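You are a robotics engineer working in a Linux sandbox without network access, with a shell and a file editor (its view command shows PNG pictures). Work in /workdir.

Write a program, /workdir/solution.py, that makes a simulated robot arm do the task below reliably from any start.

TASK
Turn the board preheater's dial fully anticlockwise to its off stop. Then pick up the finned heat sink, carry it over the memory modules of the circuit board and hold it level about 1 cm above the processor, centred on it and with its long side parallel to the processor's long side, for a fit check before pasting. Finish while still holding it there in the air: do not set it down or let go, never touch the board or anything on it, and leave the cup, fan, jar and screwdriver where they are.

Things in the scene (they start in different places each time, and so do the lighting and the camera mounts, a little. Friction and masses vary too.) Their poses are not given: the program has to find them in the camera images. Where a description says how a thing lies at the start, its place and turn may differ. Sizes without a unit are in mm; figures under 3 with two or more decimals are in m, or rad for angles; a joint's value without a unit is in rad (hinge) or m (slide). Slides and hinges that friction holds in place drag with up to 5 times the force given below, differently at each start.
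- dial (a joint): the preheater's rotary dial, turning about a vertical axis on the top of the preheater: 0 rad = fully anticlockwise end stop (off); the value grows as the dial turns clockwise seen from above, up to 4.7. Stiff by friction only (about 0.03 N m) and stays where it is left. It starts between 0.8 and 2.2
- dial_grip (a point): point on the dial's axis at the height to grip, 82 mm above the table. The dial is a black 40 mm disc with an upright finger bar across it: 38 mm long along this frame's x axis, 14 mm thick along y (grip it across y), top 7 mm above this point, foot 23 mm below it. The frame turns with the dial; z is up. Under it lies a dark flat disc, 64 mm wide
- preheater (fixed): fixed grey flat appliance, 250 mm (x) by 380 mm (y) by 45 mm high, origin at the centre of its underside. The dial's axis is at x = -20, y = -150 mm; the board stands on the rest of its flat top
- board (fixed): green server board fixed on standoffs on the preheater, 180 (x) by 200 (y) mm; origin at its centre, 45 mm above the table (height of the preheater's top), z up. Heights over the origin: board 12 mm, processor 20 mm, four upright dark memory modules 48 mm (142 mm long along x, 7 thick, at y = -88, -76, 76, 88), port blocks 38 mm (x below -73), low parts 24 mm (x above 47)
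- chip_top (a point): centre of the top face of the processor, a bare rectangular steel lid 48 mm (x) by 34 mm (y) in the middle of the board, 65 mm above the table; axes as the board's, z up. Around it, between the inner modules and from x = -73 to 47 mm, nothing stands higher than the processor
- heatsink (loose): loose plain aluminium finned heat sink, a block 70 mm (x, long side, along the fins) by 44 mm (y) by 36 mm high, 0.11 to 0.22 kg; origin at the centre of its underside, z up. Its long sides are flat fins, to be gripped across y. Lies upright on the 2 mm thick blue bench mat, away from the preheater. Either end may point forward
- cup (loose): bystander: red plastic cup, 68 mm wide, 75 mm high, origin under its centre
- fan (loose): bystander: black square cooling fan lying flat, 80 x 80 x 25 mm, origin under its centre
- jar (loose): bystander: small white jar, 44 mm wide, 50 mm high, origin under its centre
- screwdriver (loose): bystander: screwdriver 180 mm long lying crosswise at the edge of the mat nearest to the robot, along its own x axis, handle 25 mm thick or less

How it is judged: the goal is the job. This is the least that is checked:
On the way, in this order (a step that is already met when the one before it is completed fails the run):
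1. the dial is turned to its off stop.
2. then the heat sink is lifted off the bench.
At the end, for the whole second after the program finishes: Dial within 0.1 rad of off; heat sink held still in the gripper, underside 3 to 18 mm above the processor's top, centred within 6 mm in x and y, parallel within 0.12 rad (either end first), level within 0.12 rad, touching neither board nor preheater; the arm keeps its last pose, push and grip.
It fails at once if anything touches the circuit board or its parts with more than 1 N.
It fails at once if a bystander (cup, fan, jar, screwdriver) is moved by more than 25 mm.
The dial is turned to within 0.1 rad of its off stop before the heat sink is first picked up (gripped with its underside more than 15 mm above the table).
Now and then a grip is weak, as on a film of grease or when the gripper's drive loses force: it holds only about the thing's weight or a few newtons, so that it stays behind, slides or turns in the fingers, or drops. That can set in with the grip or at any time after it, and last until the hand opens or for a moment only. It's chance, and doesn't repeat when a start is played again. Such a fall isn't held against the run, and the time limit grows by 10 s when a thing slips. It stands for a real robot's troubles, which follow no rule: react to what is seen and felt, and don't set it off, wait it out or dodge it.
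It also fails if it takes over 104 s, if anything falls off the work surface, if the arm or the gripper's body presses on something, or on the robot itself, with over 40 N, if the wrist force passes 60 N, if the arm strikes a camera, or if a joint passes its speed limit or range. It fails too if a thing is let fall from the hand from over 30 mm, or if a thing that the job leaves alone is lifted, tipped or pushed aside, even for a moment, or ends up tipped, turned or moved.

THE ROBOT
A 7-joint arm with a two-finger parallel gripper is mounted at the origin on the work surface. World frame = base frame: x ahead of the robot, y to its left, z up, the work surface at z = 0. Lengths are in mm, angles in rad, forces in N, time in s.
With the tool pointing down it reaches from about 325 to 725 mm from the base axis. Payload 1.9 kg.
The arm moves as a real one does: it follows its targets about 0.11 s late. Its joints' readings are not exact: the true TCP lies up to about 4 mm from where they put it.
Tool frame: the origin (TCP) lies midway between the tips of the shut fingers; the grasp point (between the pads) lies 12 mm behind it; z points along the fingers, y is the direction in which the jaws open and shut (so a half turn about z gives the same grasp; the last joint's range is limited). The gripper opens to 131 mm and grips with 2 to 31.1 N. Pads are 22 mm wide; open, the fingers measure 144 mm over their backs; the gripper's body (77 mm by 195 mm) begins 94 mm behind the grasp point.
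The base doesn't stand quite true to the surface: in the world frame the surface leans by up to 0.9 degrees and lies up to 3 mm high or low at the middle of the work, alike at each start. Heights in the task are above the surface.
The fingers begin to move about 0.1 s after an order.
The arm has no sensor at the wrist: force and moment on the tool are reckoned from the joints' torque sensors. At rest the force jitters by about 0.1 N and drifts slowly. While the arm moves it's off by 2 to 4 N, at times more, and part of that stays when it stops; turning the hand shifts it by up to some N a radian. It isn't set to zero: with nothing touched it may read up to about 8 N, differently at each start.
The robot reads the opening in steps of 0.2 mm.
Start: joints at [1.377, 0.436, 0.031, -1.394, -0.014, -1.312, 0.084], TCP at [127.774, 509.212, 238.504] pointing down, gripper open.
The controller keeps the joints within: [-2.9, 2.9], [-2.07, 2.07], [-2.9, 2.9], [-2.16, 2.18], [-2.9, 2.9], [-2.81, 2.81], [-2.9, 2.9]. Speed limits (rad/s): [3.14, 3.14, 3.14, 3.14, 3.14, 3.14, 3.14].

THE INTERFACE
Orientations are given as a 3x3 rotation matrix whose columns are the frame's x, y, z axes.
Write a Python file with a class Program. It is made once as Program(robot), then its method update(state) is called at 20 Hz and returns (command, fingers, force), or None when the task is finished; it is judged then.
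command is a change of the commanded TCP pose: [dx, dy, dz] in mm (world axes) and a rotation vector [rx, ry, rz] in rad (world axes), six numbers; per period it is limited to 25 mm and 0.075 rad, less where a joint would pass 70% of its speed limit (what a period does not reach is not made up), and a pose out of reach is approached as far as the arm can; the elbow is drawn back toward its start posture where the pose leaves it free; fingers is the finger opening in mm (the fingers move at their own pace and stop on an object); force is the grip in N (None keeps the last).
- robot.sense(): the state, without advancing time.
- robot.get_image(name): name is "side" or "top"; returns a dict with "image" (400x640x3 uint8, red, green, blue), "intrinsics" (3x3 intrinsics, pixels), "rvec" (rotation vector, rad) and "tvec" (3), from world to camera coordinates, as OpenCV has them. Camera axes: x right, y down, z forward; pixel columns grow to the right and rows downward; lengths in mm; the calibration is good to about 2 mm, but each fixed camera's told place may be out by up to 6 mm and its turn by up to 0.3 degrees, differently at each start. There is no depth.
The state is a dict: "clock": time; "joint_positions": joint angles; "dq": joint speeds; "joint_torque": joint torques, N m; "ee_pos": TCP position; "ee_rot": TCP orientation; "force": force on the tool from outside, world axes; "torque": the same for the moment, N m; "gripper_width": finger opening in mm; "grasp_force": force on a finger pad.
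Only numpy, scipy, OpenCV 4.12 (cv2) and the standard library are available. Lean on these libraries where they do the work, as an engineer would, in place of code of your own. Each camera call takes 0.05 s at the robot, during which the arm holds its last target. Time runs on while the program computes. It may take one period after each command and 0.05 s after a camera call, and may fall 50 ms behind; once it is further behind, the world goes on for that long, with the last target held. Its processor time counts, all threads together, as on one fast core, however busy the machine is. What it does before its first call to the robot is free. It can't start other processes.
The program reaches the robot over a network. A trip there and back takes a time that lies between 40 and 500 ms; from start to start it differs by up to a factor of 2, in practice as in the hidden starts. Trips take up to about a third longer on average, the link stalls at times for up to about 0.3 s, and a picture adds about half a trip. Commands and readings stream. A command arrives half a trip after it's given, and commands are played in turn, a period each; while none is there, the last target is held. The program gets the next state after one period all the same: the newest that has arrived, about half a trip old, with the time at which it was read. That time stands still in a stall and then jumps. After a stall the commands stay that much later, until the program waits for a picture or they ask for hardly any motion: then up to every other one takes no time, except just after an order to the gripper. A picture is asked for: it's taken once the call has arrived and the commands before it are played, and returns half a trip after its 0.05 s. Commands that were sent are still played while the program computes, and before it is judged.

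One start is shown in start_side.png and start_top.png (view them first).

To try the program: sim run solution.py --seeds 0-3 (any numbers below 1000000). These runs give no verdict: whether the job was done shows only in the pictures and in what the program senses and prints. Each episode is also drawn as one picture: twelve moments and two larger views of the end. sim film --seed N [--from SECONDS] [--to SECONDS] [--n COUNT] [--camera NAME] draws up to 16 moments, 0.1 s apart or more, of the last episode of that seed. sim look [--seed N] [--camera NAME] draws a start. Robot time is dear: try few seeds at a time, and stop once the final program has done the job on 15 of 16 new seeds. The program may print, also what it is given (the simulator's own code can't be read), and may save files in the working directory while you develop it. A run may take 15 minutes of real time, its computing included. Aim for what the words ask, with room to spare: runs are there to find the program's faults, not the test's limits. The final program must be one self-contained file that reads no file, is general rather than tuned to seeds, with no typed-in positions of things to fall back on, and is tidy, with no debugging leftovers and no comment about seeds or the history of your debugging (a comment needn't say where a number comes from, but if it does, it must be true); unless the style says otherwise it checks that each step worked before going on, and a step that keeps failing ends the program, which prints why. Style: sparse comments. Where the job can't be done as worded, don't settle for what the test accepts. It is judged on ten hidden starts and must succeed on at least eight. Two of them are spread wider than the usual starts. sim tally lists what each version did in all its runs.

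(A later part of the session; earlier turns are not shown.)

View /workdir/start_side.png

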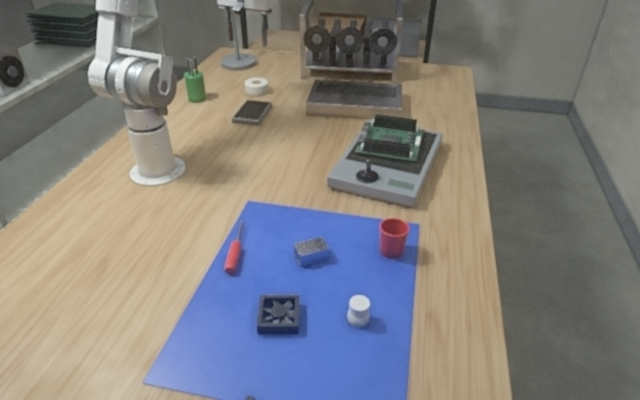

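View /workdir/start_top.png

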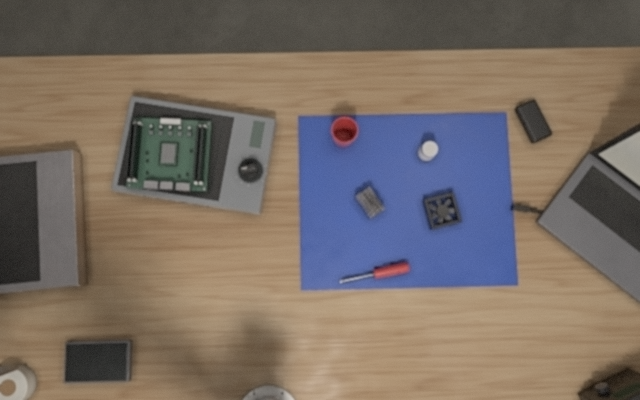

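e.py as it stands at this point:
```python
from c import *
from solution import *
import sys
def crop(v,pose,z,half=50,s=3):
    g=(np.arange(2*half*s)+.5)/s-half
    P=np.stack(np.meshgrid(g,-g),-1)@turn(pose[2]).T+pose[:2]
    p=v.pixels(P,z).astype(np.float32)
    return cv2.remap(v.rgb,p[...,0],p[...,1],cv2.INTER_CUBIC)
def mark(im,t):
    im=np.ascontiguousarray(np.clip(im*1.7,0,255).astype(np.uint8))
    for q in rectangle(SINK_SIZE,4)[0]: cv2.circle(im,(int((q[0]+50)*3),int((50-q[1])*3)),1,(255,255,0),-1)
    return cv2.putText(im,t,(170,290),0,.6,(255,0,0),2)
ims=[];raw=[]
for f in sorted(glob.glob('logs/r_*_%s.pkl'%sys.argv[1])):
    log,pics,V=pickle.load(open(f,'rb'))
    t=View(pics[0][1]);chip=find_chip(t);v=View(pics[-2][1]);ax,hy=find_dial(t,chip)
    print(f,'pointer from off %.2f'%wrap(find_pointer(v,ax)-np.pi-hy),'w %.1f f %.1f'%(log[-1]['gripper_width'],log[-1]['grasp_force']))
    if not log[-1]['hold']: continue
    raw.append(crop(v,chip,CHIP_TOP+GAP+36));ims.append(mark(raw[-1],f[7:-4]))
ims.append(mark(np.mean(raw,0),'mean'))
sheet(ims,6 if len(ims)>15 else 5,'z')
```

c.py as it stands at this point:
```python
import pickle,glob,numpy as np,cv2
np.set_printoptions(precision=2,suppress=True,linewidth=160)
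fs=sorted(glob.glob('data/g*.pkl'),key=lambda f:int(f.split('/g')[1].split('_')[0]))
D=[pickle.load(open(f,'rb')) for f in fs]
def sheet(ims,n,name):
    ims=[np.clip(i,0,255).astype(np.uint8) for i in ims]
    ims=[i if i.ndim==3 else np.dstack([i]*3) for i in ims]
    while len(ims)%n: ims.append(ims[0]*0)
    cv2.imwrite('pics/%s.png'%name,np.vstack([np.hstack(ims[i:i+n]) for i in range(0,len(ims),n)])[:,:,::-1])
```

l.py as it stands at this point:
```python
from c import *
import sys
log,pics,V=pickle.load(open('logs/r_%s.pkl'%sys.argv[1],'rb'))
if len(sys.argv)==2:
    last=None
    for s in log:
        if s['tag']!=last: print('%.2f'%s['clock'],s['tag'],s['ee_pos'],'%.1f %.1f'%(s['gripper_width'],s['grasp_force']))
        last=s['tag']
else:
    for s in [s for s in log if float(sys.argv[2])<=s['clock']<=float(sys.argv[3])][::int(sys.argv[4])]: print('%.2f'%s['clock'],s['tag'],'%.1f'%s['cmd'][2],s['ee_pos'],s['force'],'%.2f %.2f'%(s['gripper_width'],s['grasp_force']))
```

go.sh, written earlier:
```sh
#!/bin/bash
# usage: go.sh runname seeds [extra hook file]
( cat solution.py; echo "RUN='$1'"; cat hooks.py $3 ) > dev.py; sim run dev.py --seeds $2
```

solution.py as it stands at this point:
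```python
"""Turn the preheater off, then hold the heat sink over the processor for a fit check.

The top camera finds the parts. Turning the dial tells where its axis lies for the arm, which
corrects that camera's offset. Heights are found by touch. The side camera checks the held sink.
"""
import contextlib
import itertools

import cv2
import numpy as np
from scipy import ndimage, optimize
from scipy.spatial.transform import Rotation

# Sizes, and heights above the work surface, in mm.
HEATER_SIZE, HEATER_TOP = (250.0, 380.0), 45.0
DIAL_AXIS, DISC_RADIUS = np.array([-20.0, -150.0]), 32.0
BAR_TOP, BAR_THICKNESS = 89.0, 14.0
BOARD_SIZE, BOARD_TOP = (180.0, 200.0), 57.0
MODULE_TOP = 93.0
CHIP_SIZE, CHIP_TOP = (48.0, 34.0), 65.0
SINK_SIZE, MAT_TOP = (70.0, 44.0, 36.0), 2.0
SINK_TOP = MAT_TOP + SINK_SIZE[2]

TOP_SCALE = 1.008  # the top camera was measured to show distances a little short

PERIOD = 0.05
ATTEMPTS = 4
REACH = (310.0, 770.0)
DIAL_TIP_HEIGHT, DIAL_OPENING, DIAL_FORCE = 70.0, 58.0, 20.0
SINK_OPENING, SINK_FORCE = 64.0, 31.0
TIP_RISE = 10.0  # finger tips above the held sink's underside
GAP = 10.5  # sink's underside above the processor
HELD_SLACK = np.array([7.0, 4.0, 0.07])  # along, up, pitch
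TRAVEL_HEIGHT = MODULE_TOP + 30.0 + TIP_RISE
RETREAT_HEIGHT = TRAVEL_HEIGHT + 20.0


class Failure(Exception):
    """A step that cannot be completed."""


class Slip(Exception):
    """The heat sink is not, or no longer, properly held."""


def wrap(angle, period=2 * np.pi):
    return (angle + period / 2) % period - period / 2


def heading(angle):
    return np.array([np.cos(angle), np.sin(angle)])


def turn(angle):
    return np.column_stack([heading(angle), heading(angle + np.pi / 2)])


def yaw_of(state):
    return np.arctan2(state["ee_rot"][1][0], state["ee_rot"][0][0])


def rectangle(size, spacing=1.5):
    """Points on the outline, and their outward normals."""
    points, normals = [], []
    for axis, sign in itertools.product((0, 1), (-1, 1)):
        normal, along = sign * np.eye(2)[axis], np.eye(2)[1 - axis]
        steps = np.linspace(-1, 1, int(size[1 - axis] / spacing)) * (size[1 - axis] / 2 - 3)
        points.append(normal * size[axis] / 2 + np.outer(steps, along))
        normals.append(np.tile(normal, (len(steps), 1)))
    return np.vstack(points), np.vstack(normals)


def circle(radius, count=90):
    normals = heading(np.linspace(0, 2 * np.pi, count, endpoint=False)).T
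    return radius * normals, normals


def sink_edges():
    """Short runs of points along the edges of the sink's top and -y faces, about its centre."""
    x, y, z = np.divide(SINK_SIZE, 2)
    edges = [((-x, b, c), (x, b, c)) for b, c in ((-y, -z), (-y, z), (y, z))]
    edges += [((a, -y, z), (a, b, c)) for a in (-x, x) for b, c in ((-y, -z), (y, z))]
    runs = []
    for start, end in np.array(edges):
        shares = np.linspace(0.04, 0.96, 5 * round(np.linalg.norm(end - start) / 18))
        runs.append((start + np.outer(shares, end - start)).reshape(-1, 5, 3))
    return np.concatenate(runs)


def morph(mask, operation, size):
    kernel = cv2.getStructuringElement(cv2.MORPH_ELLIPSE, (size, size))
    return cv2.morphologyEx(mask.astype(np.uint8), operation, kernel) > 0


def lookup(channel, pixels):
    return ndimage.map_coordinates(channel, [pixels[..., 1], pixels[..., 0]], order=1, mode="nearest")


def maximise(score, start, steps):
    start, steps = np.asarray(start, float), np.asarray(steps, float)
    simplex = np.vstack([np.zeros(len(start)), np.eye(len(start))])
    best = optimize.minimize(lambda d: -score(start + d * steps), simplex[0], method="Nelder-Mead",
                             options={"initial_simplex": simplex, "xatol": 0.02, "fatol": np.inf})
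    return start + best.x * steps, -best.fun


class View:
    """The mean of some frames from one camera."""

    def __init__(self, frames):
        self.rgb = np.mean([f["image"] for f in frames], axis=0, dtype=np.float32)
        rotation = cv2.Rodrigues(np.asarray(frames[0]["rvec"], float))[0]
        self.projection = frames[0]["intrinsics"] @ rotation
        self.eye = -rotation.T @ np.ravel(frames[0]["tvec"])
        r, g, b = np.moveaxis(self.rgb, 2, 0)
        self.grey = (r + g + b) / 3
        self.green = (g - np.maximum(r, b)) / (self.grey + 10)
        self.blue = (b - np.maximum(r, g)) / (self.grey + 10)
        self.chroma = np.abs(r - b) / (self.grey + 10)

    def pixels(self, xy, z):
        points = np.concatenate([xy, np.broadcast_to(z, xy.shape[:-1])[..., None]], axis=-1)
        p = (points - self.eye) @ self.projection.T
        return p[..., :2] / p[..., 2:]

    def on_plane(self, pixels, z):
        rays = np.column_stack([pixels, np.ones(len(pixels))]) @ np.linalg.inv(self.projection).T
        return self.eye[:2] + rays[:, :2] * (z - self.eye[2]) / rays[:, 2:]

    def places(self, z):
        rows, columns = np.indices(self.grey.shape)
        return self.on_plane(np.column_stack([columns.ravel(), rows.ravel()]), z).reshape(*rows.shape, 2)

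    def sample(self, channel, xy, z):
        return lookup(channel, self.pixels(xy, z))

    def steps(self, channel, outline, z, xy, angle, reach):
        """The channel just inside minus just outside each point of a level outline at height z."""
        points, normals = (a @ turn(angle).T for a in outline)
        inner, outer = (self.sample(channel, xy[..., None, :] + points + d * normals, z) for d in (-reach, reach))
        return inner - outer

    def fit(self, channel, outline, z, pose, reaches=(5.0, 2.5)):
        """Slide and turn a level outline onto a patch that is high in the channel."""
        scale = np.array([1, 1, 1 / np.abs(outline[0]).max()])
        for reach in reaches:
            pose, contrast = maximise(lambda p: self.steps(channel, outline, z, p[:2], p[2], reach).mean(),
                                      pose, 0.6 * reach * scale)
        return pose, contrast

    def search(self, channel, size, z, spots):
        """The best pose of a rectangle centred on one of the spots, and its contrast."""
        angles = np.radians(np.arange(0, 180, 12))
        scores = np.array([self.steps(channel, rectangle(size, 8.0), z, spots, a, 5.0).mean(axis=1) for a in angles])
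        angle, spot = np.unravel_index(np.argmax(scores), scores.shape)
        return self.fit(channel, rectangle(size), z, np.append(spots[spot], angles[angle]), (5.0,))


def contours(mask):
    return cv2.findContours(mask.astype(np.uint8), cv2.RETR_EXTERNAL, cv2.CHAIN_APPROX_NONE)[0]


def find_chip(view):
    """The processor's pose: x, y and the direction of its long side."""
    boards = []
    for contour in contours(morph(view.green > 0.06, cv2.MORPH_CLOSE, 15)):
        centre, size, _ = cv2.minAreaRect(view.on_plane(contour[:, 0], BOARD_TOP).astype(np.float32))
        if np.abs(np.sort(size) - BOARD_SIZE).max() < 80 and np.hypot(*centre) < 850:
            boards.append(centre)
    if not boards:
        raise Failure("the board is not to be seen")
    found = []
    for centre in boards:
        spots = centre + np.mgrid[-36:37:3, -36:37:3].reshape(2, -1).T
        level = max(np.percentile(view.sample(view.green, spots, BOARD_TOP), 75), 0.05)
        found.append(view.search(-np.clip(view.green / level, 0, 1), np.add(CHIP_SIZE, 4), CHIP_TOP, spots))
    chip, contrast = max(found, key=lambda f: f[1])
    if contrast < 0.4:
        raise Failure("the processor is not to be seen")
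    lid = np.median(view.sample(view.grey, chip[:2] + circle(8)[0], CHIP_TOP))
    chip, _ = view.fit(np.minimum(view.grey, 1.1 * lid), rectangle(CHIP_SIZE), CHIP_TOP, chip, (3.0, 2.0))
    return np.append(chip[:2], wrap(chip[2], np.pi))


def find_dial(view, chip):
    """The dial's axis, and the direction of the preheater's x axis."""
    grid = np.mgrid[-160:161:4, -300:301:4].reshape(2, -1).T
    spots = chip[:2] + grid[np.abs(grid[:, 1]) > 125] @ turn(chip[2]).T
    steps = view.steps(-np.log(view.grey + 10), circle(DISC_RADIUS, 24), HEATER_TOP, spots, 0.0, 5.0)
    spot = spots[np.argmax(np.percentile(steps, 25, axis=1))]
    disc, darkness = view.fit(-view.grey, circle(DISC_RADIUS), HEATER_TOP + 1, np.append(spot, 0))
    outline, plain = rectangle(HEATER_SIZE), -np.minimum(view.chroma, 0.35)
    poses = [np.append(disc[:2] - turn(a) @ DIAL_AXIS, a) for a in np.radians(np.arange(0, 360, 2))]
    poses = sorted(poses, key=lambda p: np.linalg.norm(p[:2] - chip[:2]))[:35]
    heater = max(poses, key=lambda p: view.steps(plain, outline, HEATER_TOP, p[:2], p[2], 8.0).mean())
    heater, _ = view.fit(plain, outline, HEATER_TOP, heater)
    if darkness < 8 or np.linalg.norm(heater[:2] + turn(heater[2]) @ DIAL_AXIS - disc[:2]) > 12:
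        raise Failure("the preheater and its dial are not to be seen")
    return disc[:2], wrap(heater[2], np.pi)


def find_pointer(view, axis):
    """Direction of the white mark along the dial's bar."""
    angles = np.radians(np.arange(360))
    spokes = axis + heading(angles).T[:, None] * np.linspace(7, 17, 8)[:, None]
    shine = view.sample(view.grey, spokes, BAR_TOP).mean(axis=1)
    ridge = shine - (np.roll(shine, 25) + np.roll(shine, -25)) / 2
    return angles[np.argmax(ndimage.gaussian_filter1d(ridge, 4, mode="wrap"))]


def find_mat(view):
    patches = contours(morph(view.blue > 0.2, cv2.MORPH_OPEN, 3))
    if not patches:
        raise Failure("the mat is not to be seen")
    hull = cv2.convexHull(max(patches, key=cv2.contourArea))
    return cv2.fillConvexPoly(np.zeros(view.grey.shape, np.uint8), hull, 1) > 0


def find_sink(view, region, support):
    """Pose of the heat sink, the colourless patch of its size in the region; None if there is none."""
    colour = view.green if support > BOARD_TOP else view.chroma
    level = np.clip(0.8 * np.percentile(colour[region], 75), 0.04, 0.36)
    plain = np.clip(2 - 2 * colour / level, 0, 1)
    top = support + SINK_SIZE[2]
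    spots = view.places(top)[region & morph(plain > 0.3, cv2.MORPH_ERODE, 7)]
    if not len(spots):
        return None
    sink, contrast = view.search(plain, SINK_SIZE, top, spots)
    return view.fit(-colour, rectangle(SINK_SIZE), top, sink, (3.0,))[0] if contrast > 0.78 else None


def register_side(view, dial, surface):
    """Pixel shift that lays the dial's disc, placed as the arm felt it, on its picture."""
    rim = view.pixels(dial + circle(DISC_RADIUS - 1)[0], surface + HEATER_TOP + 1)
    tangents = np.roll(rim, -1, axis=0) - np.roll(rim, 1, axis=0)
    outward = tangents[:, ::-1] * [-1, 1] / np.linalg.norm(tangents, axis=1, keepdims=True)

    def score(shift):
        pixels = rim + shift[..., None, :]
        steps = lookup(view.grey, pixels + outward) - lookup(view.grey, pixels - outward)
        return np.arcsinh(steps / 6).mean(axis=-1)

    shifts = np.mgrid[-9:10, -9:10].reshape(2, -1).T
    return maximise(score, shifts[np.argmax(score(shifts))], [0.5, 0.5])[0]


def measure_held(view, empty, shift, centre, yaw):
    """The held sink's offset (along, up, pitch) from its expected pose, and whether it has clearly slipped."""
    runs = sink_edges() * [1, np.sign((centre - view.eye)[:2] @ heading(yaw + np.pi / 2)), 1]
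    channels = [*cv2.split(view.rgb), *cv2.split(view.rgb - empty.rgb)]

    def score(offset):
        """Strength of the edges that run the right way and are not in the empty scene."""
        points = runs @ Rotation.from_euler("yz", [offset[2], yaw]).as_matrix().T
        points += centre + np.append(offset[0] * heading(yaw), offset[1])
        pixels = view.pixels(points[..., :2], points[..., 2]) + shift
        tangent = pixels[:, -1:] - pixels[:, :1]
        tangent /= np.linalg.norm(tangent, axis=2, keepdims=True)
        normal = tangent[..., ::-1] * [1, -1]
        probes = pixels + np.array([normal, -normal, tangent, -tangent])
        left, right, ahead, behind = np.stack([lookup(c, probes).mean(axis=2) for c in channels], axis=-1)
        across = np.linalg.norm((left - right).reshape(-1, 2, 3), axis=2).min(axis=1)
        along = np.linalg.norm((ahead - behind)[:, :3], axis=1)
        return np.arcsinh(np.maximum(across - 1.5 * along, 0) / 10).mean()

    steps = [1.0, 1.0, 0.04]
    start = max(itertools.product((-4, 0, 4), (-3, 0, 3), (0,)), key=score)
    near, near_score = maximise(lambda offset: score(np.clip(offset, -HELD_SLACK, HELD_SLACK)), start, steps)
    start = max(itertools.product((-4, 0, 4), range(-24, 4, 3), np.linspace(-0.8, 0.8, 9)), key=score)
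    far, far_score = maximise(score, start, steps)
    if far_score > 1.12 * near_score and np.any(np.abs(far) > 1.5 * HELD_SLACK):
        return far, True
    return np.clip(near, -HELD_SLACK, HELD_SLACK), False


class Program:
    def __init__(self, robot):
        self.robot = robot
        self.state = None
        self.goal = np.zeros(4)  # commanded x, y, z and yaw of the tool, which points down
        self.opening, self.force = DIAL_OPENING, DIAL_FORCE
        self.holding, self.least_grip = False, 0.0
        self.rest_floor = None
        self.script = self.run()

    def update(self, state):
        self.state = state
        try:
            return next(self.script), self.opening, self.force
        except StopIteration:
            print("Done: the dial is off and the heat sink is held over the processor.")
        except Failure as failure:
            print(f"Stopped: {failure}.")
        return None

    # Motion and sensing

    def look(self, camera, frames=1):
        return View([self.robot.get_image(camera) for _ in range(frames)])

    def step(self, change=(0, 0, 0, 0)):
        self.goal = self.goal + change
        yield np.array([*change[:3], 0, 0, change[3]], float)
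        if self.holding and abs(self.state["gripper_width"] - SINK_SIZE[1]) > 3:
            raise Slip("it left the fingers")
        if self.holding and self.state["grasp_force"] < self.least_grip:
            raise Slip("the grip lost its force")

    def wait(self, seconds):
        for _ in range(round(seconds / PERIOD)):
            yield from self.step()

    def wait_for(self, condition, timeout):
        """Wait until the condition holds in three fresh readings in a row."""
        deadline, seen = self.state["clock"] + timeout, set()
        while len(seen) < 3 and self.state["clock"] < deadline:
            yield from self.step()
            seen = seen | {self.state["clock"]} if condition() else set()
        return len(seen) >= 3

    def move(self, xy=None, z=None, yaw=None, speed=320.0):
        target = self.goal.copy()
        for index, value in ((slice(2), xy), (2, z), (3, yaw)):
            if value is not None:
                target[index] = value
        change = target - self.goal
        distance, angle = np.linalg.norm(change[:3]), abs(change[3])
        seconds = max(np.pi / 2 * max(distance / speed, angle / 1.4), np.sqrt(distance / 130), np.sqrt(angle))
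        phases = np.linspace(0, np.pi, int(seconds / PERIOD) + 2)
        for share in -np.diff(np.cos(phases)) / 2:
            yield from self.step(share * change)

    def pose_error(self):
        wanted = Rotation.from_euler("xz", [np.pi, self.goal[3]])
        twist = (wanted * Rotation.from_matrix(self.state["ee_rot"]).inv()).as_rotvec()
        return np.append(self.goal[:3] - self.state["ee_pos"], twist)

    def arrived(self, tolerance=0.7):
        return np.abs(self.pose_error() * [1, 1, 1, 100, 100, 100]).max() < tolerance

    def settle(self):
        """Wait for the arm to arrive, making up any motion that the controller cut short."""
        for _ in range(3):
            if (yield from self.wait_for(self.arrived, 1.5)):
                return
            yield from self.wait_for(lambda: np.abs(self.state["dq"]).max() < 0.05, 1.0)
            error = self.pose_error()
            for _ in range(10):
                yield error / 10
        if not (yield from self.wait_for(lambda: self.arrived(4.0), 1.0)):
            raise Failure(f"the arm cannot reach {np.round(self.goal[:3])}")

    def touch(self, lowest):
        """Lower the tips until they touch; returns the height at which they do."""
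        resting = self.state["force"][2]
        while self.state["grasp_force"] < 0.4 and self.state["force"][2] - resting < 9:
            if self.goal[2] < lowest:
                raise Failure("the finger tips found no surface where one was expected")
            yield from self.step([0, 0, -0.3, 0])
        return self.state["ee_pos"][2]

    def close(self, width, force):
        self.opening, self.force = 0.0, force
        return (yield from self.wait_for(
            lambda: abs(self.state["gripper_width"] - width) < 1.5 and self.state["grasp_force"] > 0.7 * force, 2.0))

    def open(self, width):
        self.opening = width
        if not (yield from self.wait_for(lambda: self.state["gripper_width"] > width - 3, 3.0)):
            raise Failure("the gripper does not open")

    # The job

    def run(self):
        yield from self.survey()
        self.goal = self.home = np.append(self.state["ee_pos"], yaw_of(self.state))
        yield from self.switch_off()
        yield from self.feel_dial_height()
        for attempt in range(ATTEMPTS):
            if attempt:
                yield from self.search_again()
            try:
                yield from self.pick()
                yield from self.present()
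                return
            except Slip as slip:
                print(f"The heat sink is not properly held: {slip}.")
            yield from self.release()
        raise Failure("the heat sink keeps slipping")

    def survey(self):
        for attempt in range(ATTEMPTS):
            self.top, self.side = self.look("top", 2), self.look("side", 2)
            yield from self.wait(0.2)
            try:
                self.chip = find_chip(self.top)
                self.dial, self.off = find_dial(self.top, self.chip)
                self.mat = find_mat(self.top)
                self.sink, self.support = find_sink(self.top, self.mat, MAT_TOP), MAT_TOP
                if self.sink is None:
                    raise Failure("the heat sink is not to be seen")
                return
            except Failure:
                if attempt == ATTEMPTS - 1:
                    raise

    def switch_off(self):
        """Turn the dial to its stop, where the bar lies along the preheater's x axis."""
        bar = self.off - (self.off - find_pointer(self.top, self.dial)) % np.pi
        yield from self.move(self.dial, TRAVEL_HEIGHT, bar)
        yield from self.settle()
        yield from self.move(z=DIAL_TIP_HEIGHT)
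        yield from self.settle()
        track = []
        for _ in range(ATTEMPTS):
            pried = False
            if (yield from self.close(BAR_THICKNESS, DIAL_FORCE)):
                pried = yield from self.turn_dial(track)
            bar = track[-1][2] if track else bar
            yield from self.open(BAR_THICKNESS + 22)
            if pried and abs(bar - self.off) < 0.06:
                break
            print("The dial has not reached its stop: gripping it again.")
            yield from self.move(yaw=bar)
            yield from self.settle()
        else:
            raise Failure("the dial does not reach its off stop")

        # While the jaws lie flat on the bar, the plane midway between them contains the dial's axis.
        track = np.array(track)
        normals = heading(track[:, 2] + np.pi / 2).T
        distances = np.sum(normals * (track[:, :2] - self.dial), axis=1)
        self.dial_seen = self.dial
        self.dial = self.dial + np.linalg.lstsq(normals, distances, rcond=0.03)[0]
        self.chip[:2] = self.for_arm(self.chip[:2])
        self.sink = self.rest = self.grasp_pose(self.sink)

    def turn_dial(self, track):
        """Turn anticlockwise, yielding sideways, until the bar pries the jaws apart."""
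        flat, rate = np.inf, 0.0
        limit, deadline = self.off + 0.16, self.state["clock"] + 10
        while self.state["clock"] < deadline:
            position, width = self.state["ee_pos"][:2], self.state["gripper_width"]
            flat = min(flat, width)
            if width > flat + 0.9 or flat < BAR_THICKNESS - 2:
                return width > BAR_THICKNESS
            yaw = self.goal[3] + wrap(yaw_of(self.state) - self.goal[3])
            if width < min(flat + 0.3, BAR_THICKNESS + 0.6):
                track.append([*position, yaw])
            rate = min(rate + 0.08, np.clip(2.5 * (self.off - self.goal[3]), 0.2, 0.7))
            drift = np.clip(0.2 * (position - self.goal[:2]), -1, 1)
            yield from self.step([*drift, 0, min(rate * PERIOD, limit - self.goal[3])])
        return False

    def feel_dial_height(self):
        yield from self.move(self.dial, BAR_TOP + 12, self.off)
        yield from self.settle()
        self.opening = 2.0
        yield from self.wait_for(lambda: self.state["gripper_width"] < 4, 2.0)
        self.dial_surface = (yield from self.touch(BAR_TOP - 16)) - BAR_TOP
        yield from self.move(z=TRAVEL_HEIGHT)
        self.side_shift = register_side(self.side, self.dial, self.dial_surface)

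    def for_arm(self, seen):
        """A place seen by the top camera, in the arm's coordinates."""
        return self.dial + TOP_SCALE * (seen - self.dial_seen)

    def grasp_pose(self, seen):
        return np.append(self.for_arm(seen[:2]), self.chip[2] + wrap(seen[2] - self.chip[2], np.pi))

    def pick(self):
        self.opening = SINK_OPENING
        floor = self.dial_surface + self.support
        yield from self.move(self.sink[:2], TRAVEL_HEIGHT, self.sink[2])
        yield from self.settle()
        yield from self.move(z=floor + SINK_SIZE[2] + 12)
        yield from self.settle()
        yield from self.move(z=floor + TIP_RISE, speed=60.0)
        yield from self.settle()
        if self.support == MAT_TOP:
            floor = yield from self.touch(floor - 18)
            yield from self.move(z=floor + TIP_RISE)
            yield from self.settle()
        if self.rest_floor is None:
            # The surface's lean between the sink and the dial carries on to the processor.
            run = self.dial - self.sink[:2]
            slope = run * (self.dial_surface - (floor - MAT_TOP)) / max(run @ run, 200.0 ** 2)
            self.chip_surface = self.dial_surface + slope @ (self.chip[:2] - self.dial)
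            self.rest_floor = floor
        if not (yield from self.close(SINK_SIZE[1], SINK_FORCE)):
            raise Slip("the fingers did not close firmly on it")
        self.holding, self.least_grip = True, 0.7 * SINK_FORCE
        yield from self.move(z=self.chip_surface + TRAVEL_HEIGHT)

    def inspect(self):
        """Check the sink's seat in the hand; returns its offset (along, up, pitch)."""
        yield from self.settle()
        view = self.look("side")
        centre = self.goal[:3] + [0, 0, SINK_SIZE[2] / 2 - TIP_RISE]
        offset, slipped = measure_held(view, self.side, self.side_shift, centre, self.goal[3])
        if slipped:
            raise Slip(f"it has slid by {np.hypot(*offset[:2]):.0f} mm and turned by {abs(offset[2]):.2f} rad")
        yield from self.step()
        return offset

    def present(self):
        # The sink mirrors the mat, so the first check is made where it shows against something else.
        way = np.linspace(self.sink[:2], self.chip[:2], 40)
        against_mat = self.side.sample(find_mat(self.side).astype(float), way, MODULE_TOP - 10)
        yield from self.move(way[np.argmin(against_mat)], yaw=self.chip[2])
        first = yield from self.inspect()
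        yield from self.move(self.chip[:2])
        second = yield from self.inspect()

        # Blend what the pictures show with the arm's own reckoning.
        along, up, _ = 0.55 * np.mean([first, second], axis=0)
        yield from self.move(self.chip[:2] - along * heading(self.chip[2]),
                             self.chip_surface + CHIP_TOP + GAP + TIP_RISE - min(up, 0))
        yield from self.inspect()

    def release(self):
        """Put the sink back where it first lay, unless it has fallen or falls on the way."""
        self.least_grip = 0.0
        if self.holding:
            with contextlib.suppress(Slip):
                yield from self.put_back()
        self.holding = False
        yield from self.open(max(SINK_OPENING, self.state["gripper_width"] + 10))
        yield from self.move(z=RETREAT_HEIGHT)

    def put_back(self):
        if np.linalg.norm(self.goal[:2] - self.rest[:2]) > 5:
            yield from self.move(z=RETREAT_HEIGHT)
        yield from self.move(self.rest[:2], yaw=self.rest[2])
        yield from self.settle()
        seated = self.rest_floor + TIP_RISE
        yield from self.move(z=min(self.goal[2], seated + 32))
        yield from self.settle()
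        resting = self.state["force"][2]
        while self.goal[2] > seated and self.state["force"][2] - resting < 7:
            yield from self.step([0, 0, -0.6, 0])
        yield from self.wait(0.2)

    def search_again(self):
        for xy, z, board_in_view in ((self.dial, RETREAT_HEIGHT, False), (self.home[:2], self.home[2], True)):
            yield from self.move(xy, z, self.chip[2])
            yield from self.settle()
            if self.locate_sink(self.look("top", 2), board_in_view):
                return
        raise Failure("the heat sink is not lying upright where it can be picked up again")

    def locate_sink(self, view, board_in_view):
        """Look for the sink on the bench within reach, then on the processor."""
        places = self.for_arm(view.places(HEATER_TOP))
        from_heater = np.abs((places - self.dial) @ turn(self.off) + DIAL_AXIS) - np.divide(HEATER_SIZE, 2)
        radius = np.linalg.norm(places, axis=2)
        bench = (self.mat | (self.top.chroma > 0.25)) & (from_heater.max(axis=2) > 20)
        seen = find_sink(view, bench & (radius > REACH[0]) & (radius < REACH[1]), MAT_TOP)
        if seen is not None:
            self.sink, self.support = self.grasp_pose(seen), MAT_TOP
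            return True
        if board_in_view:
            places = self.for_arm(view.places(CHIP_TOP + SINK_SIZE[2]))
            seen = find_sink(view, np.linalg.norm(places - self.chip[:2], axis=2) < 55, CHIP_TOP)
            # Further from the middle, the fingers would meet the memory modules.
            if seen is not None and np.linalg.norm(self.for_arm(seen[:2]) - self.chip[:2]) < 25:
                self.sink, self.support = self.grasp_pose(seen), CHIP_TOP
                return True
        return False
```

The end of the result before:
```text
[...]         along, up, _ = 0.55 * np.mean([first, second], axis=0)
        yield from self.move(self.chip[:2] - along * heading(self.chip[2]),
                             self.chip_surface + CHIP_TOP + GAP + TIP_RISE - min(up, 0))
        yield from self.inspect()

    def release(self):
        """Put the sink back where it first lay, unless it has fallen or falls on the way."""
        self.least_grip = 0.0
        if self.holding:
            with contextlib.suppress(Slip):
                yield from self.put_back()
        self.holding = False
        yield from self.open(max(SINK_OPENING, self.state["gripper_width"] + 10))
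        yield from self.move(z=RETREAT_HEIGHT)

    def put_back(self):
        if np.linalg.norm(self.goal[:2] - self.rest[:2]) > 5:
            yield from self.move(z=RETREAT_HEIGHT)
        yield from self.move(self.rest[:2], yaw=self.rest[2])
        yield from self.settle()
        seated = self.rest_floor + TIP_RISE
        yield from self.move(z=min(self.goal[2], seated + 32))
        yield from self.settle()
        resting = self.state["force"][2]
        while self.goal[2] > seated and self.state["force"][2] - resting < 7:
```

```bash
cd /workdir; python3 - <<'E'
s=open('solution.py').read()
a='''            yield from self.move(z=RETREAT_HEIGHT)
        yield from self.move(self.rest[:2], yaw=self.rest[2])
        yield from self.settle()
        seated = self.rest_floor + TIP_RISE
        yield from self.move(z=min(self.goal[2], seated + 32))
'''
assert a in s
s=s.replace(a,'''            yield from self.move(z=RETREAT_HEIGHT)
            yield from self.move(self.rest[:2], yaw=self.rest[2])
            yield from self.settle()
        seated = self.rest_floor + TIP_RISE
        yield from self.move(z=min(self.goal[2], seated + 32), yaw=self.rest[2])
''').replace('SINK_TOP = MAT_TOP + SINK_SIZE[2]\n','')
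assert 'SINK_TOP' not in s
open('solution.py','w').write(s)
E
./go.sh d 100-107 | grep -v -e drawn -e "'goal'"
```

```text
seed 100: ran (65.25 s, 1.22 s of it while the program computed)
  peaks (forces smoothed over 0.04 s; joint_speed as a share of its limit): {'wrist_N': 14.89, 'joint_speed': 0.33}
  printed:
    13.9 turned True from -1.395 to 0.029 [4.74 9.2 ] res 0.04
    The heat sink is not properly held: the grip lost its force.
    The heat sink is not properly held: the grip lost its force.
     held at [ 428.61 -168.69  139.47] (array([ 4.59,  0.01, -0.  ]), False)
     held at [620.13 244.46 139.47] (array([ 0.04, -3.52,  0.02]), False)
     held at [618.87 244.61  92.93] (array([ 0.69, -1.01,  0.02]), False)
    Done: the dial is off and the heat sink is held over the processor.
    key 69719
seed 101: ran (42.52 s, 0.18 s of it while the program computed)
  peaks (forces smoothed over 0.04 s; joint_speed as a share of its limit): {'wrist_N': 11.78, 'joint_speed': 0.38}
  printed:
    17.0 turned True from -2.160 to 0.019 [2.17 0.12] res 0.04
     held at [ 579.2  -181.53  139.02] (array([ 1.72, -2.13, -0.01]), False)
     held at [641.11 200.91 139.02] (array([ 2.64, -3.39,  0.01]), False)
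     held at [639.91 200.92  93.03] (array([ 2.48, -1.27,  0.03]), False)
    Done: the dial is off and the heat sink is held over the processor.
    key 51577
seed 102: ran (39.38 s, 0.27 s of it while the program computed)
  peaks (forces smoothed over 0.04 s; joint_speed as a share of its limit): {'wrist_N': 12.98, 'joint_speed': 0.39}
  printed:
    14.4 turned True from -1.524 to 0.022 [-2.12 -4.52] res 0.02
     held at [ 504.13 -187.5   139.9 ] (array([ 0.38, -4.  , -0.01]), False)
     held at [592.4 155.4 139.9] (array([ 3.  , -2.77, -0.07]), False)
     held at [591.47 155.48  94.27] (array([ 4.14, -0.19,  0.02]), False)
    Done: the dial is off and the heat sink is held over the processor.
    key 99485
seed 103: ran (36.33 s, 0.14 s of it while the program computed)
  peaks (forces smoothed over 0.04 s; joint_speed as a share of its limit): {'wrist_N': 11.54, 'joint_speed': 0.51}
  printed:
    13.2 turned True from -0.798 to 0.037 [ 2.51 -9.57] res 0.03
     held at [ 514.78 -162.56  139.64] (array([-1.76,  3.54,  0.02]), False)
     held at [575.08 160.34 139.64] (array([-2.25, -3.17,  0.05]), False)
     held at [576.15 160.59  92.14] (array([-3.01, -4.  , -0.05]), False)
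    Done: the dial is off and the heat sink is held over the processor.
    key 62235
seed 104: ran (35.03 s, 0.26 s of it while the program computed)
  peaks (forces smoothed over 0.04 s; joint_speed as a share of its limit): {'wrist_N': 16.25, 'joint_speed': 0.4}
  printed:
    14.1 turned True from -1.822 to 0.019 [ 8.63 -1.41] res 0.06
     held at [ 531.15 -159.23  140.8 ] (array([ 2.76,  0.79, -0.03]), False)
     held at [572.28 199.27 140.8 ] (array([ 4.84, -4.  , -0.01]), False)
     held at [570.24 199.7   94.19] (array([ 3.6 , -2.5 ,  0.02]), False)
    Done: the dial is off and the heat sink is held over the processor.
    key 45249
seed 105: ran (37.63 s, 0.24 s of it while the program computed)
  peaks (forces smoothed over 0.04 s; joint_speed as a share of its limit): {'wrist_N': 10.84, 'joint_speed': 0.37}
  printed:
    13.9 turned True from -1.433 to 0.025 [-4.01 -7.61] res 0.05
     held at [ 570.51 -184.53  139.6 ] (array([ 2.28, -3.48, -0.04]), False)
     held at [610.97 193.92 139.6 ] (array([ 4.85, -3.35,  0.05]), False)
     held at [609.01 193.84  93.98] (array([ 2.17, -2.6 ,  0.01]), False)
    Done: the dial is off and the heat sink is held over the processor.
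    key 66253
seed 106: ran (40.73 s, 0.12 s of it while the program computed)
  peaks (forces smoothed over 0.04 s; joint_speed as a share of its limit): {'wrist_N': 11.34, 'joint_speed': 0.48}
  printed:
    15.9 turned True from -2.038 to 0.031 [2.31 4.15] res 0.03
     held at [ 594.51 -173.7   139.17] (array([ 3.33,  0.56, -0.02]), False)
     held at [659.89 244.26 139.17] (array([ 3.61, -2.12,  0.03]), False)
     held at [657.99 244.43  92.1 ] (array([ 3.14, -0.68,  0.01]), False)
    Done: the dial is off and the heat sink is held over the processor.
    key 3739
seed 107: ran (38.43 s, 0.12 s of it while the program computed)
  peaks (forces smoothed over 0.04 s; joint_speed as a share of its limit): {'wrist_N': 14.52, 'joint_speed': 0.34}
  printed:
    14.7 turned True from -1.215 to 0.020 [1.68 6.94] res 0.02
     held at [ 422.92 -184.37  140.44] (array([ 0.99, -2.17,  0.02]), False)
     held at [494.13 163.94 140.44] (array([-0.56, -3.52, -0.04]), False)
     held at [494.01 163.91  94.51] (array([-2.45, -3.01, -0.01]), False)
    Done: the dial is off and the heat sink is held over the processor.
    key 54646
8 run
```

```bash
cd /workdir; python3 e.py d
```

View /workdir/pics/z.png

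```text
logs/r_3739_d.pkl pointer from off 0.01 w 43.9 f 31.0
logs/r_45249_d.pkl pointer from off -0.02 w 43.9 f 31.0
logs/r_51577_d.pkl pointer from off 0.02 w 43.9 f 31.0
logs/r_54646_d.pkl pointer from off 0.00 w 43.9 f 31.0
logs/r_62235_d.pkl pointer from off -0.01 w 43.9 f 31.0
logs/r_66253_d.pkl pointer from off -0.05 w 43.9 f 30.9
logs/r_69719_d.pkl pointer from off -0.02 w 43.9 f 30.8
logs/r_99485_d.pkl pointer from off -0.02 w 43.9 f 31.0
```

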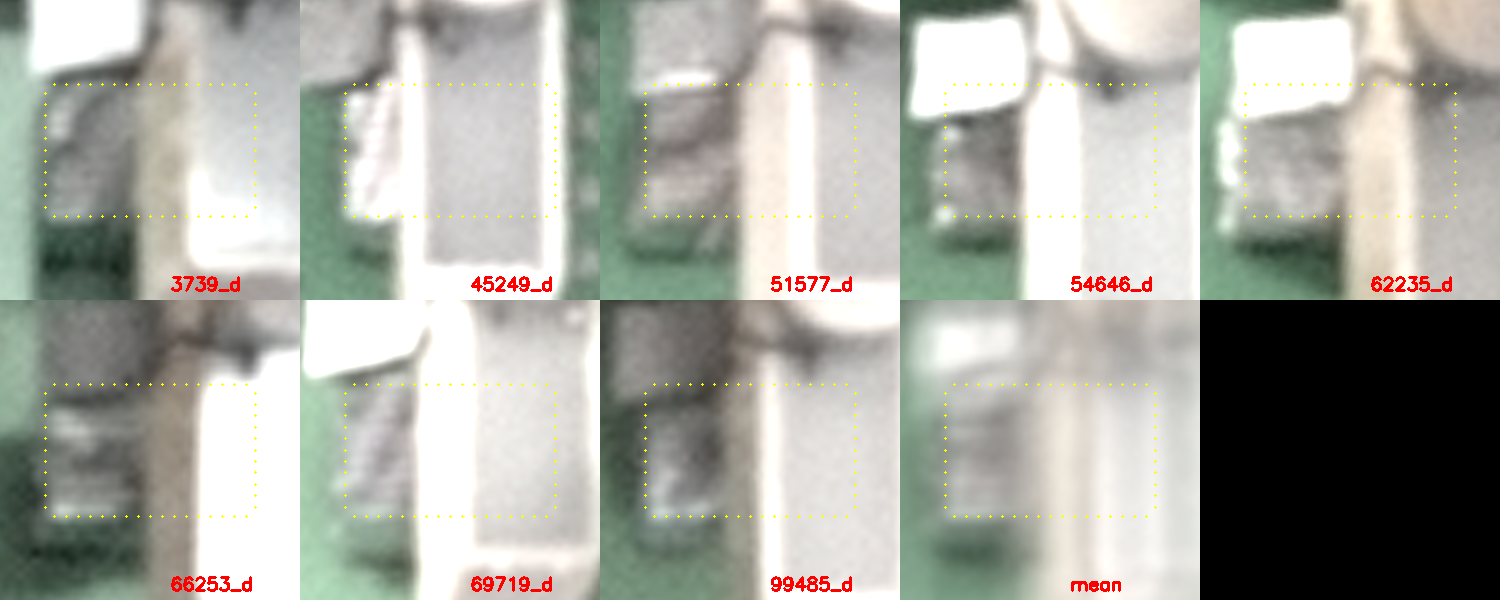

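```bash
cd /workdir; sim run solution.py --seeds 108-115 | tee out.txt; python3 - <<'E'
import re,cv2,numpy as np
fs=re.findall(r'picture: (\S+)',open('/workdir/out.txt').read());ims=[]
for f in fs:
    im=cv2.imread(f);ims.append(np.hstack([cv2.resize(im[790:990,50:280],None,fx=2.4,fy=2.4,interpolation=cv2.INTER_CUBIC),cv2.resize(im[770:890,885:995],None,fx=4,fy=4,interpolation=cv2.INTER_CUBIC)]))
if len(ims)%2: ims.append(ims[0]*0)
cv2.imwrite('/workdir/pics/z.png',np.vstack([np.hstack(ims[i:i+2]) for i in range(0,len(ims),2)]))
E
```

View /workdir/pics/z.png

```text
seed 108: ran (37.61 s, 0.24 s of it while the program computed)
  peaks (forces smoothed over 0.04 s; joint_speed as a share of its limit): {'wrist_N': 11.07, 'joint_speed': 0.38}
  printed:
    Done: the dial is off and the heat sink is held over the processor.
seed 109: ran (39.44 s, 0.19 s of it while the program computed)
  peaks (forces smoothed over 0.04 s; joint_speed as a share of its limit): {'wrist_N': 16.27, 'joint_speed': 0.36}
  printed:
    Done: the dial is off and the heat sink is held over the processor.
seed 110: ran (37.36 s, 0.46 s of it while the program computed)
  peaks (forces smoothed over 0.04 s; joint_speed as a share of its limit): {'wrist_N': 27.28, 'joint_speed': 0.41}
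  printed:
    Done: the dial is off and the heat sink is held over the processor.
seed 111: ran (34.97 s, 0.25 s of it while the program computed)
  peaks (forces smoothed over 0.04 s; joint_speed as a share of its limit): {'wrist_N': 11.09, 'joint_speed': 0.44}
  printed:
    Done: the dial is off and the heat sink is held over the processor.
seed 112: ran (35.74 s, 0.11 s of it while the program computed)
  peaks (forces smoothed over 0.04 s; joint_speed as a share of its limit): {'wrist_N': 9.99, 'joint_speed': 0.53}
  printed:
    Done: the dial is off and the heat sink is held over the processor.
seed 113: ran (35.98 s, 0.19 s of it while the program computed)
  peaks (forces smoothed over 0.04 s; joint_speed as a share of its limit): {'wrist_N': 14.42, 'joint_speed': 0.47}
  printed:
    Done: the dial is off and the heat sink is held over the processor.
seed 114: ran (35.92 s, 0.14 s of it while the program computed)
  peaks (forces smoothed over 0.04 s; joint_speed as a share of its limit): {'wrist_N': 15.84, 'joint_speed': 0.4}
  printed:
    Done: the dial is off and the heat sink is held over the processor.
seed 115: ran (34.08 s, 0.12 s of it while the program computed)
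  peaks (forces smoothed over 0.04 s; joint_speed as a share of its limit): {'wrist_N': 9.25, 'joint_speed': 0.52}
  printed:
    Done: the dial is off and the heat sink is held over the processor.
seed 108 drawn, picture: /workdir/pics/film_56_108.png
seed 109 drawn, picture: /workdir/pics/film_56_109.png
seed 110 drawn, picture: /workdir/pics/film_56_110.png
seed 111 drawn, picture: /workdir/pics/film_56_111.png
seed 112 drawn, picture: /workdir/pics/film_56_112.png
seed 113 drawn, picture: /workdir/pics/film_56_113.png
seed 114 drawn, picture: /workdir/pics/film_56_114.png
seed 115 drawn, picture: /workdir/pics/film_56_115.png
8 run
```

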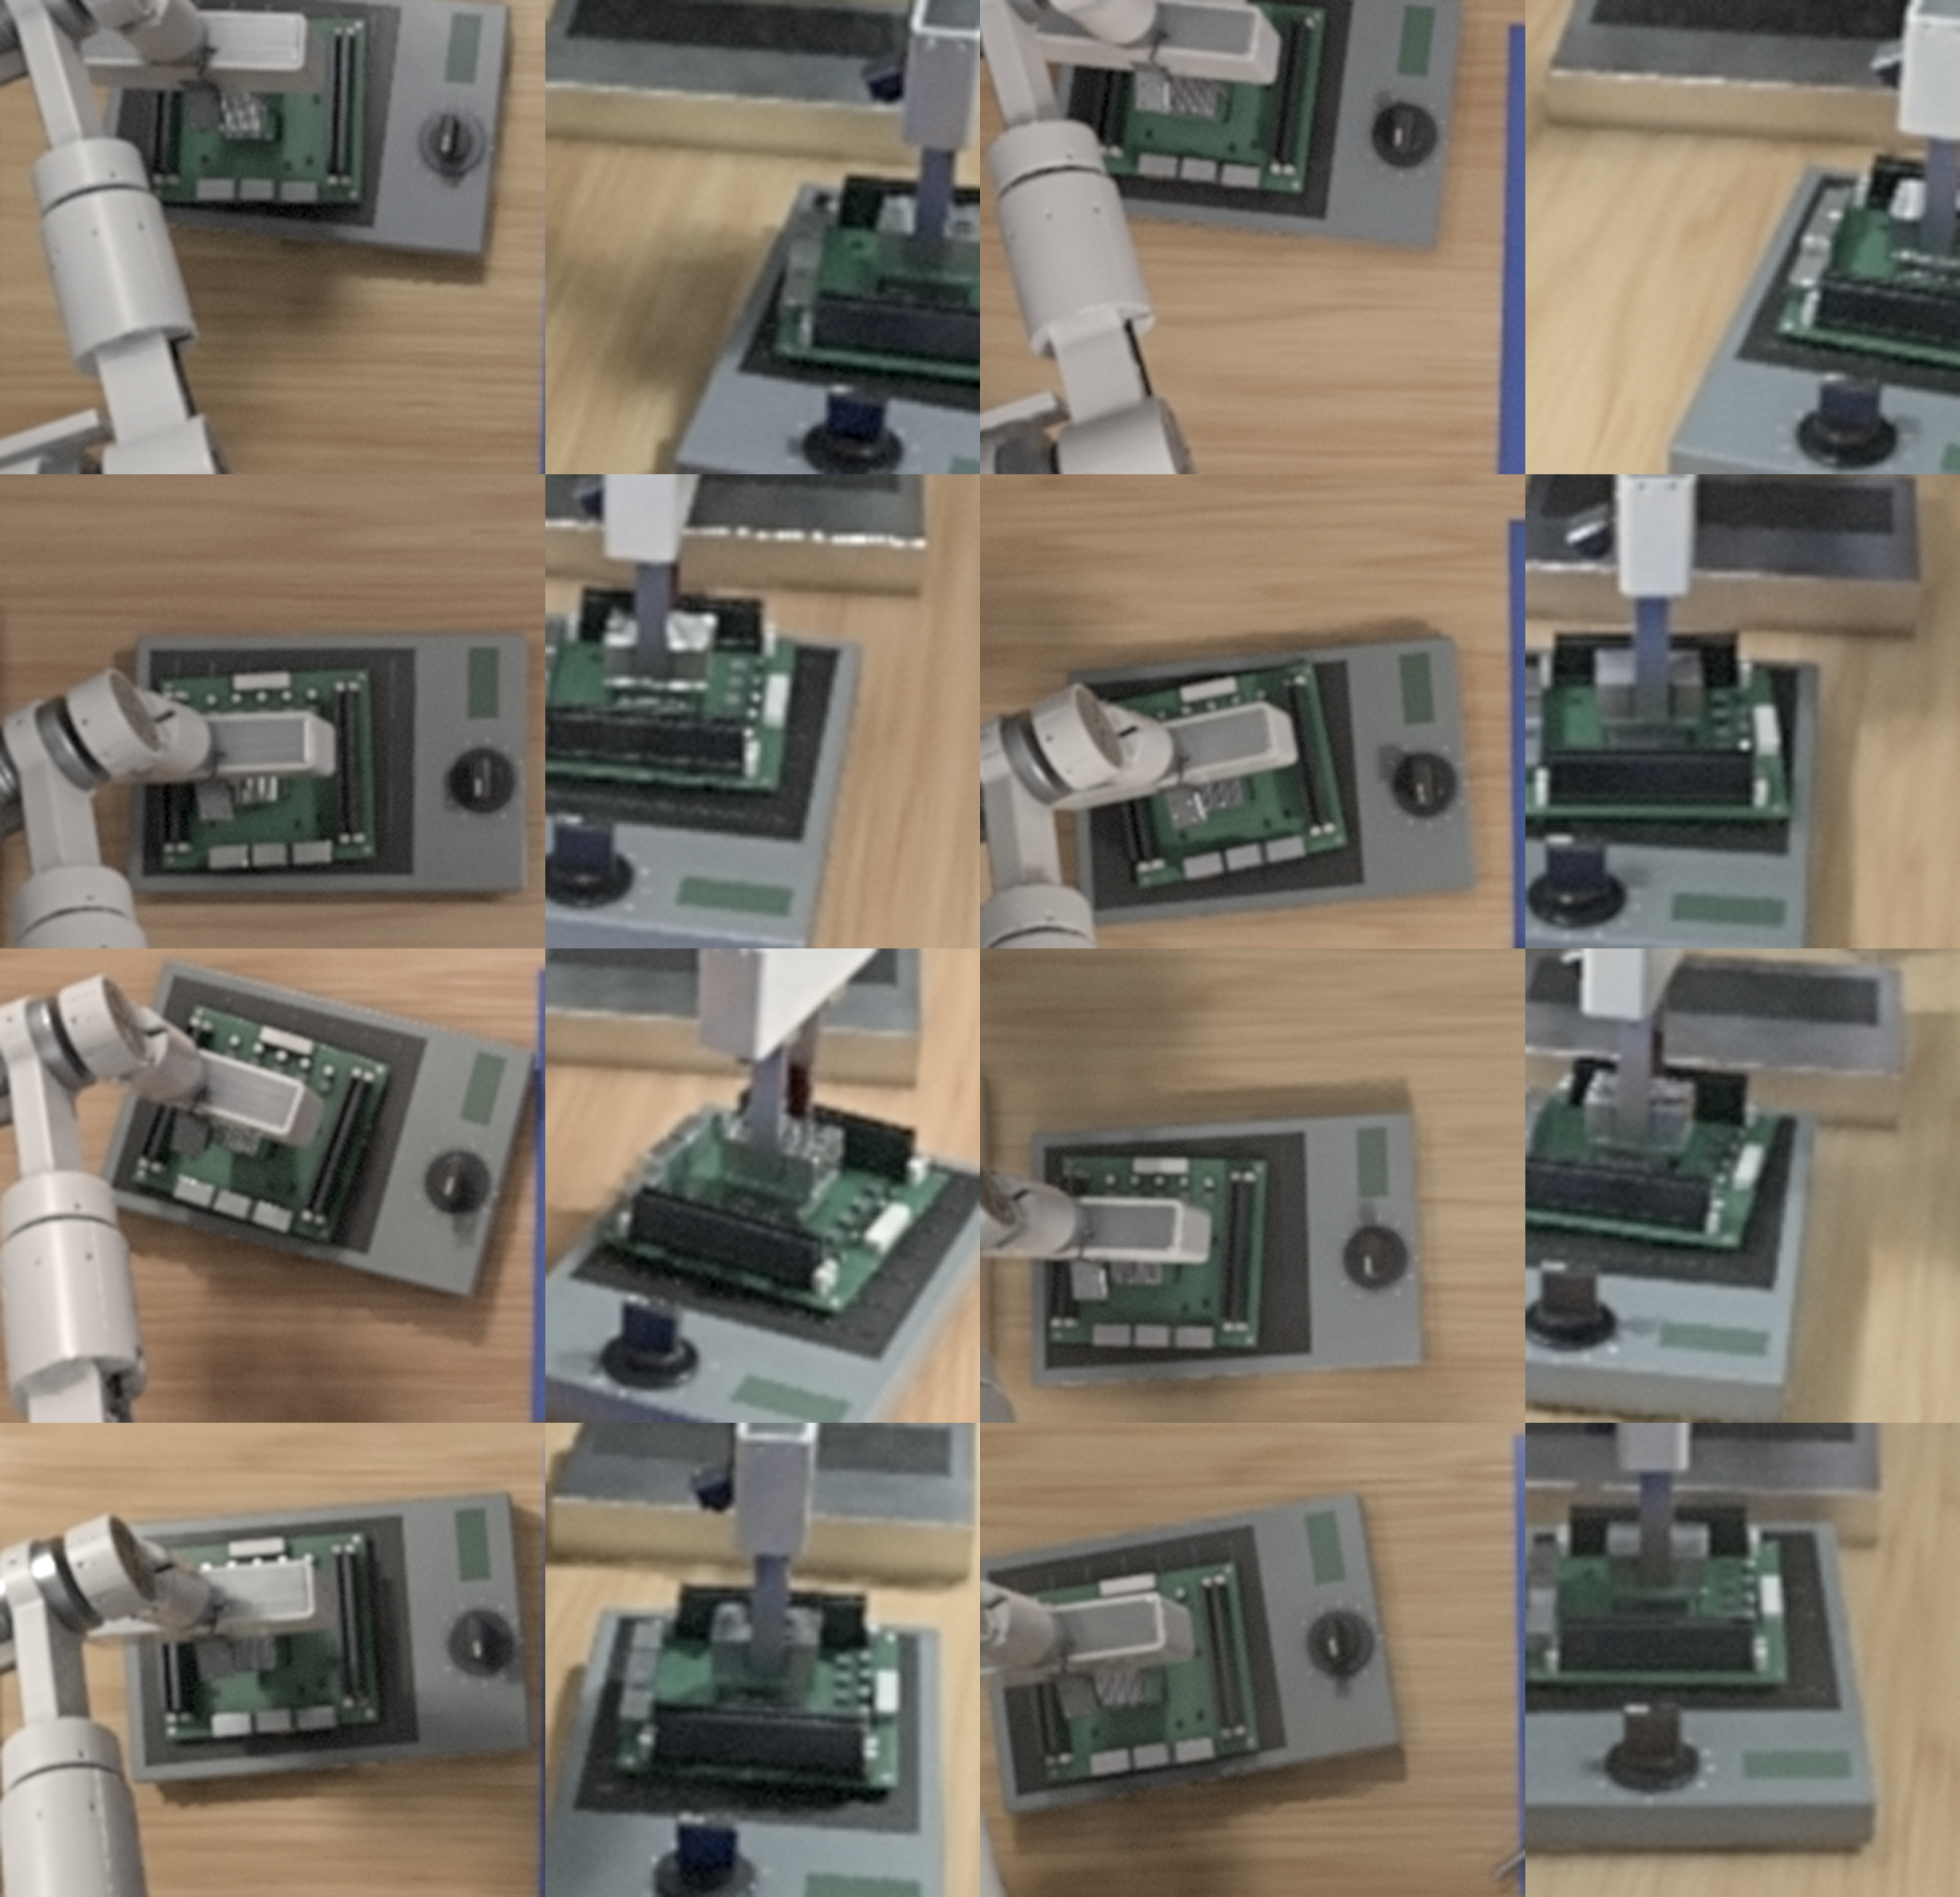

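```bash
cd /workdir; ./go.sh e 110 | grep -v drawn; python3 - <<'E'
from c import *
log,_,V=pickle.load(open(glob.glob('logs/r_*_e.pkl')[0],'rb'))
F=np.array([s['force'] for s in log]);d=np.linalg.norm(F-np.median(F,0),axis=1)
for i in np.argsort(-d)[:4]: s=log[i];print(round(s['clock'],2),s['tag'],d[i].round(1),s['ee_pos'],s['cmd'])
for s in [s for s in log if s['tag'].startswith('switch_off/close')][-9:]:print(round(s['clock'],2),s['ee_pos'],s['force'],round(s['gripper_width'],1),round(s['grasp_force'],1))
E
python3 l.py 69719_d | grep -B1 -A1 release | head -30; sim tally; grep -nE "seed|pickle|open\(" solution.py
```

```text
seed 110: ran (55.37 s, 0.78 s of it while the program computed)
  peaks (forces smoothed over 0.04 s; joint_speed as a share of its limit): {'wrist_N': 27.28, 'joint_speed': 0.41}
  printed:
    14.7 turned True from -1.848 to 0.027 [14.48  0.72] res 0.08
    The heat sink is not properly held: the grip lost its force.
     held at [ 444.93 -178.02  140.24] (array([ 2.5 , -0.65,  0.04]), False)
     held at [513.39 189.6  140.24] (array([ 4.45, -3.55, -0.01]), False)
     held at [511.48 189.54  93.89] (array([ 3.81, -2.96, -0.01]), False)
    Done: the dial is off and the heat sink is held over the processor.
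    {'goal': [511.48, 189.54, 85.89, 0.03], 'least_grip': 21.7, 'rest_floor': 3.69, 'chip': [513.39, 189.6, 0.03], 'dial': [501.95, -16.72], 'off': -0.0, 'sink': [434.86, -232.08, -1.48], 'support': 2.0, 'home': [125.89, 506.51, 231.54, 1.33], 'dial_seen': [487.47, -17.44], 'rest': [432.77, -235.35, -1.49], 'dial_surface': 0.38, 'side_shift': [-0.36, 0.35], 'chip_surface': -0.76}
    key 81557
1 run
10.53 switch_off/close/wait_for/step 28.1 [499.83 -20.94  70.56] [487.47 -17.44  70.    -1.85]
10.57 switch_off/close/wait_for/step 27.2 [500.48 -21.12  70.59] [487.47 -17.44  70.    -1.85]
10.61 switch_off/close/wait_for/step 26.6 [500.48 -21.12  70.59] [487.47 -17.44  70.    -1.85]
10.67 switch_off/turn_dial/turn_dial/step 25.8 [500.49 -21.14  70.58] [488.47 -18.18  70.    -1.85]
10.2 [487.5  -17.37  69.77] [-11.16   6.83  -1.12] 58.1 0.0
10.28 [487.52 -17.4   69.87] [-11.03   6.76  -1.01] 58.1 0.0
10.32 [487.5  -17.39  69.9 ] [-10.96   6.84  -0.97] 54.4 0.0
10.37 [487.5  -17.39  69.93] [-10.75   6.79  -1.07] 47.8 0.0
10.43 [490.51 -18.13  70.24] [-4.42  4.53 -4.63] 36.4 2.6
10.45 [492.89 -18.76  70.37] [-2.56  3.1  -7.75] 31.2 4.5
10.53 [499.83 -20.94  70.56] [  8.62   0.9  -20.24] 15.6 9.8
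10.57 [500.48 -21.12  70.59] [  6.31  -0.06 -20.99] 14.2 20.0
10.61 [500.48 -21.12  70.59] [  6.31  -0.33 -20.1 ] 14.2 20.0
27.74 pick/move/step [ 429.05 -167.92   13.27] 43.9 30.9
27.83 release/put_back/move/step [ 429.05 -167.93   13.29] 43.9 13.1
27.90 release/put_back/settle/wait_for/step [ 429.06 -167.94   13.31] 43.9 3.1
28.29 release/put_back/step [ 429.34 -167.92   16.19] 43.9 2.7
28.53 release/put_back/wait/step [ 429.24 -167.94   16.27] 43.9 2.7
28.75 release/open/wait_for/step [ 429.52 -167.97   15.67] 43.9 2.7
29.35 release/move/step [ 429.09 -168.03   13.21] 63.7 0.0
30.40 search_again/move/step [ 429.14 -167.95  119.21] 63.9 0.0
--
41.67 pick/move/step [ 428.32 -168.43   13.26] 43.9 30.9
41.78 release/put_back/move/step [ 428.3  -168.46   13.29] 43.9 5.5
41.89 release/put_back/settle/wait_for/step [ 428.31 -168.46   13.3 ] 43.9 2.8
42.28 release/put_back/step [ 428.6  -168.5    16.33] 43.9 2.7
42.54 release/put_back/wait/step [ 428.57 -168.5    16.44] 43.9 2.7
42.74 release/open/wait_for/step [ 428.76 -168.49   15.41] 43.9 2.7
43.34 release/move/step [ 428.42 -168.4    13.24] 63.7 0.0
44.39 search_again/move/step [ 428.49 -168.55  119.81] 63.9 0.0
version 1, grab.py: 14 runs, on seeds 0-13; peak wrist force 0 N, highest fall 0 mm, largest shift of a thing to be left alone 0 mm
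version 2, exp.py: 2 runs, on seeds 0-1; peak wrist force 15 N, highest fall 0 mm, largest shift of a thing to be left alone 0 mm
version 3, dev.py: 8 runs, on seeds 0-7; peak wrist force 0 N, highest fall 0 mm, largest shift of a thing to be left alone 0 mm
version 4, dev.py: 4 runs, on seeds 0-3; peak wrist force 12 N, highest fall 0 mm, largest shift of a thing to be left alone 0 mm
version 5, dev.py: 2 runs, on seeds 4-5; peak wrist force 14 N, highest fall 0 mm, largest shift of a thing to be left alone 0 mm
version 6, dev.py: 8 runs, on seeds 6-13; peak wrist force 15 N, highest fall 15 mm, largest shift of a thing to be left alone 0 mm
version 7, dev.py: 1 runs, on seeds 12; peak wrist force 9 N, highest fall 0 mm, largest shift of a thing to be left alone 0 mm
version 8, dev.py: 1 runs, on seeds 12; peak wrist force 14 N, highest fall 2 mm, largest shift of a thing to be left alone 0 mm
version 9, dev.py: 8 runs, on seeds 100-107; peak wrist force 16 N, highest fall 0 mm, largest shift of a thing to be left alone 0 mm
version 10, solution.py as it stands: 8 runs, on seeds 108-115; peak wrist force 27 N, highest fall 0 mm, largest shift of a thing to be left alone 0 mm
version 11, dev.py: 1 runs, on seeds 110; peak wrist force 27 N, highest fall 0 mm, largest shift of a thing to be left alone 0 mm
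366:    def open(self, width):
419:            yield from self.open(BAR_THICKNESS + 22)
527:        yield from self.open(max(SINK_OPENING, self.state["gripper_width"] + 10))
```

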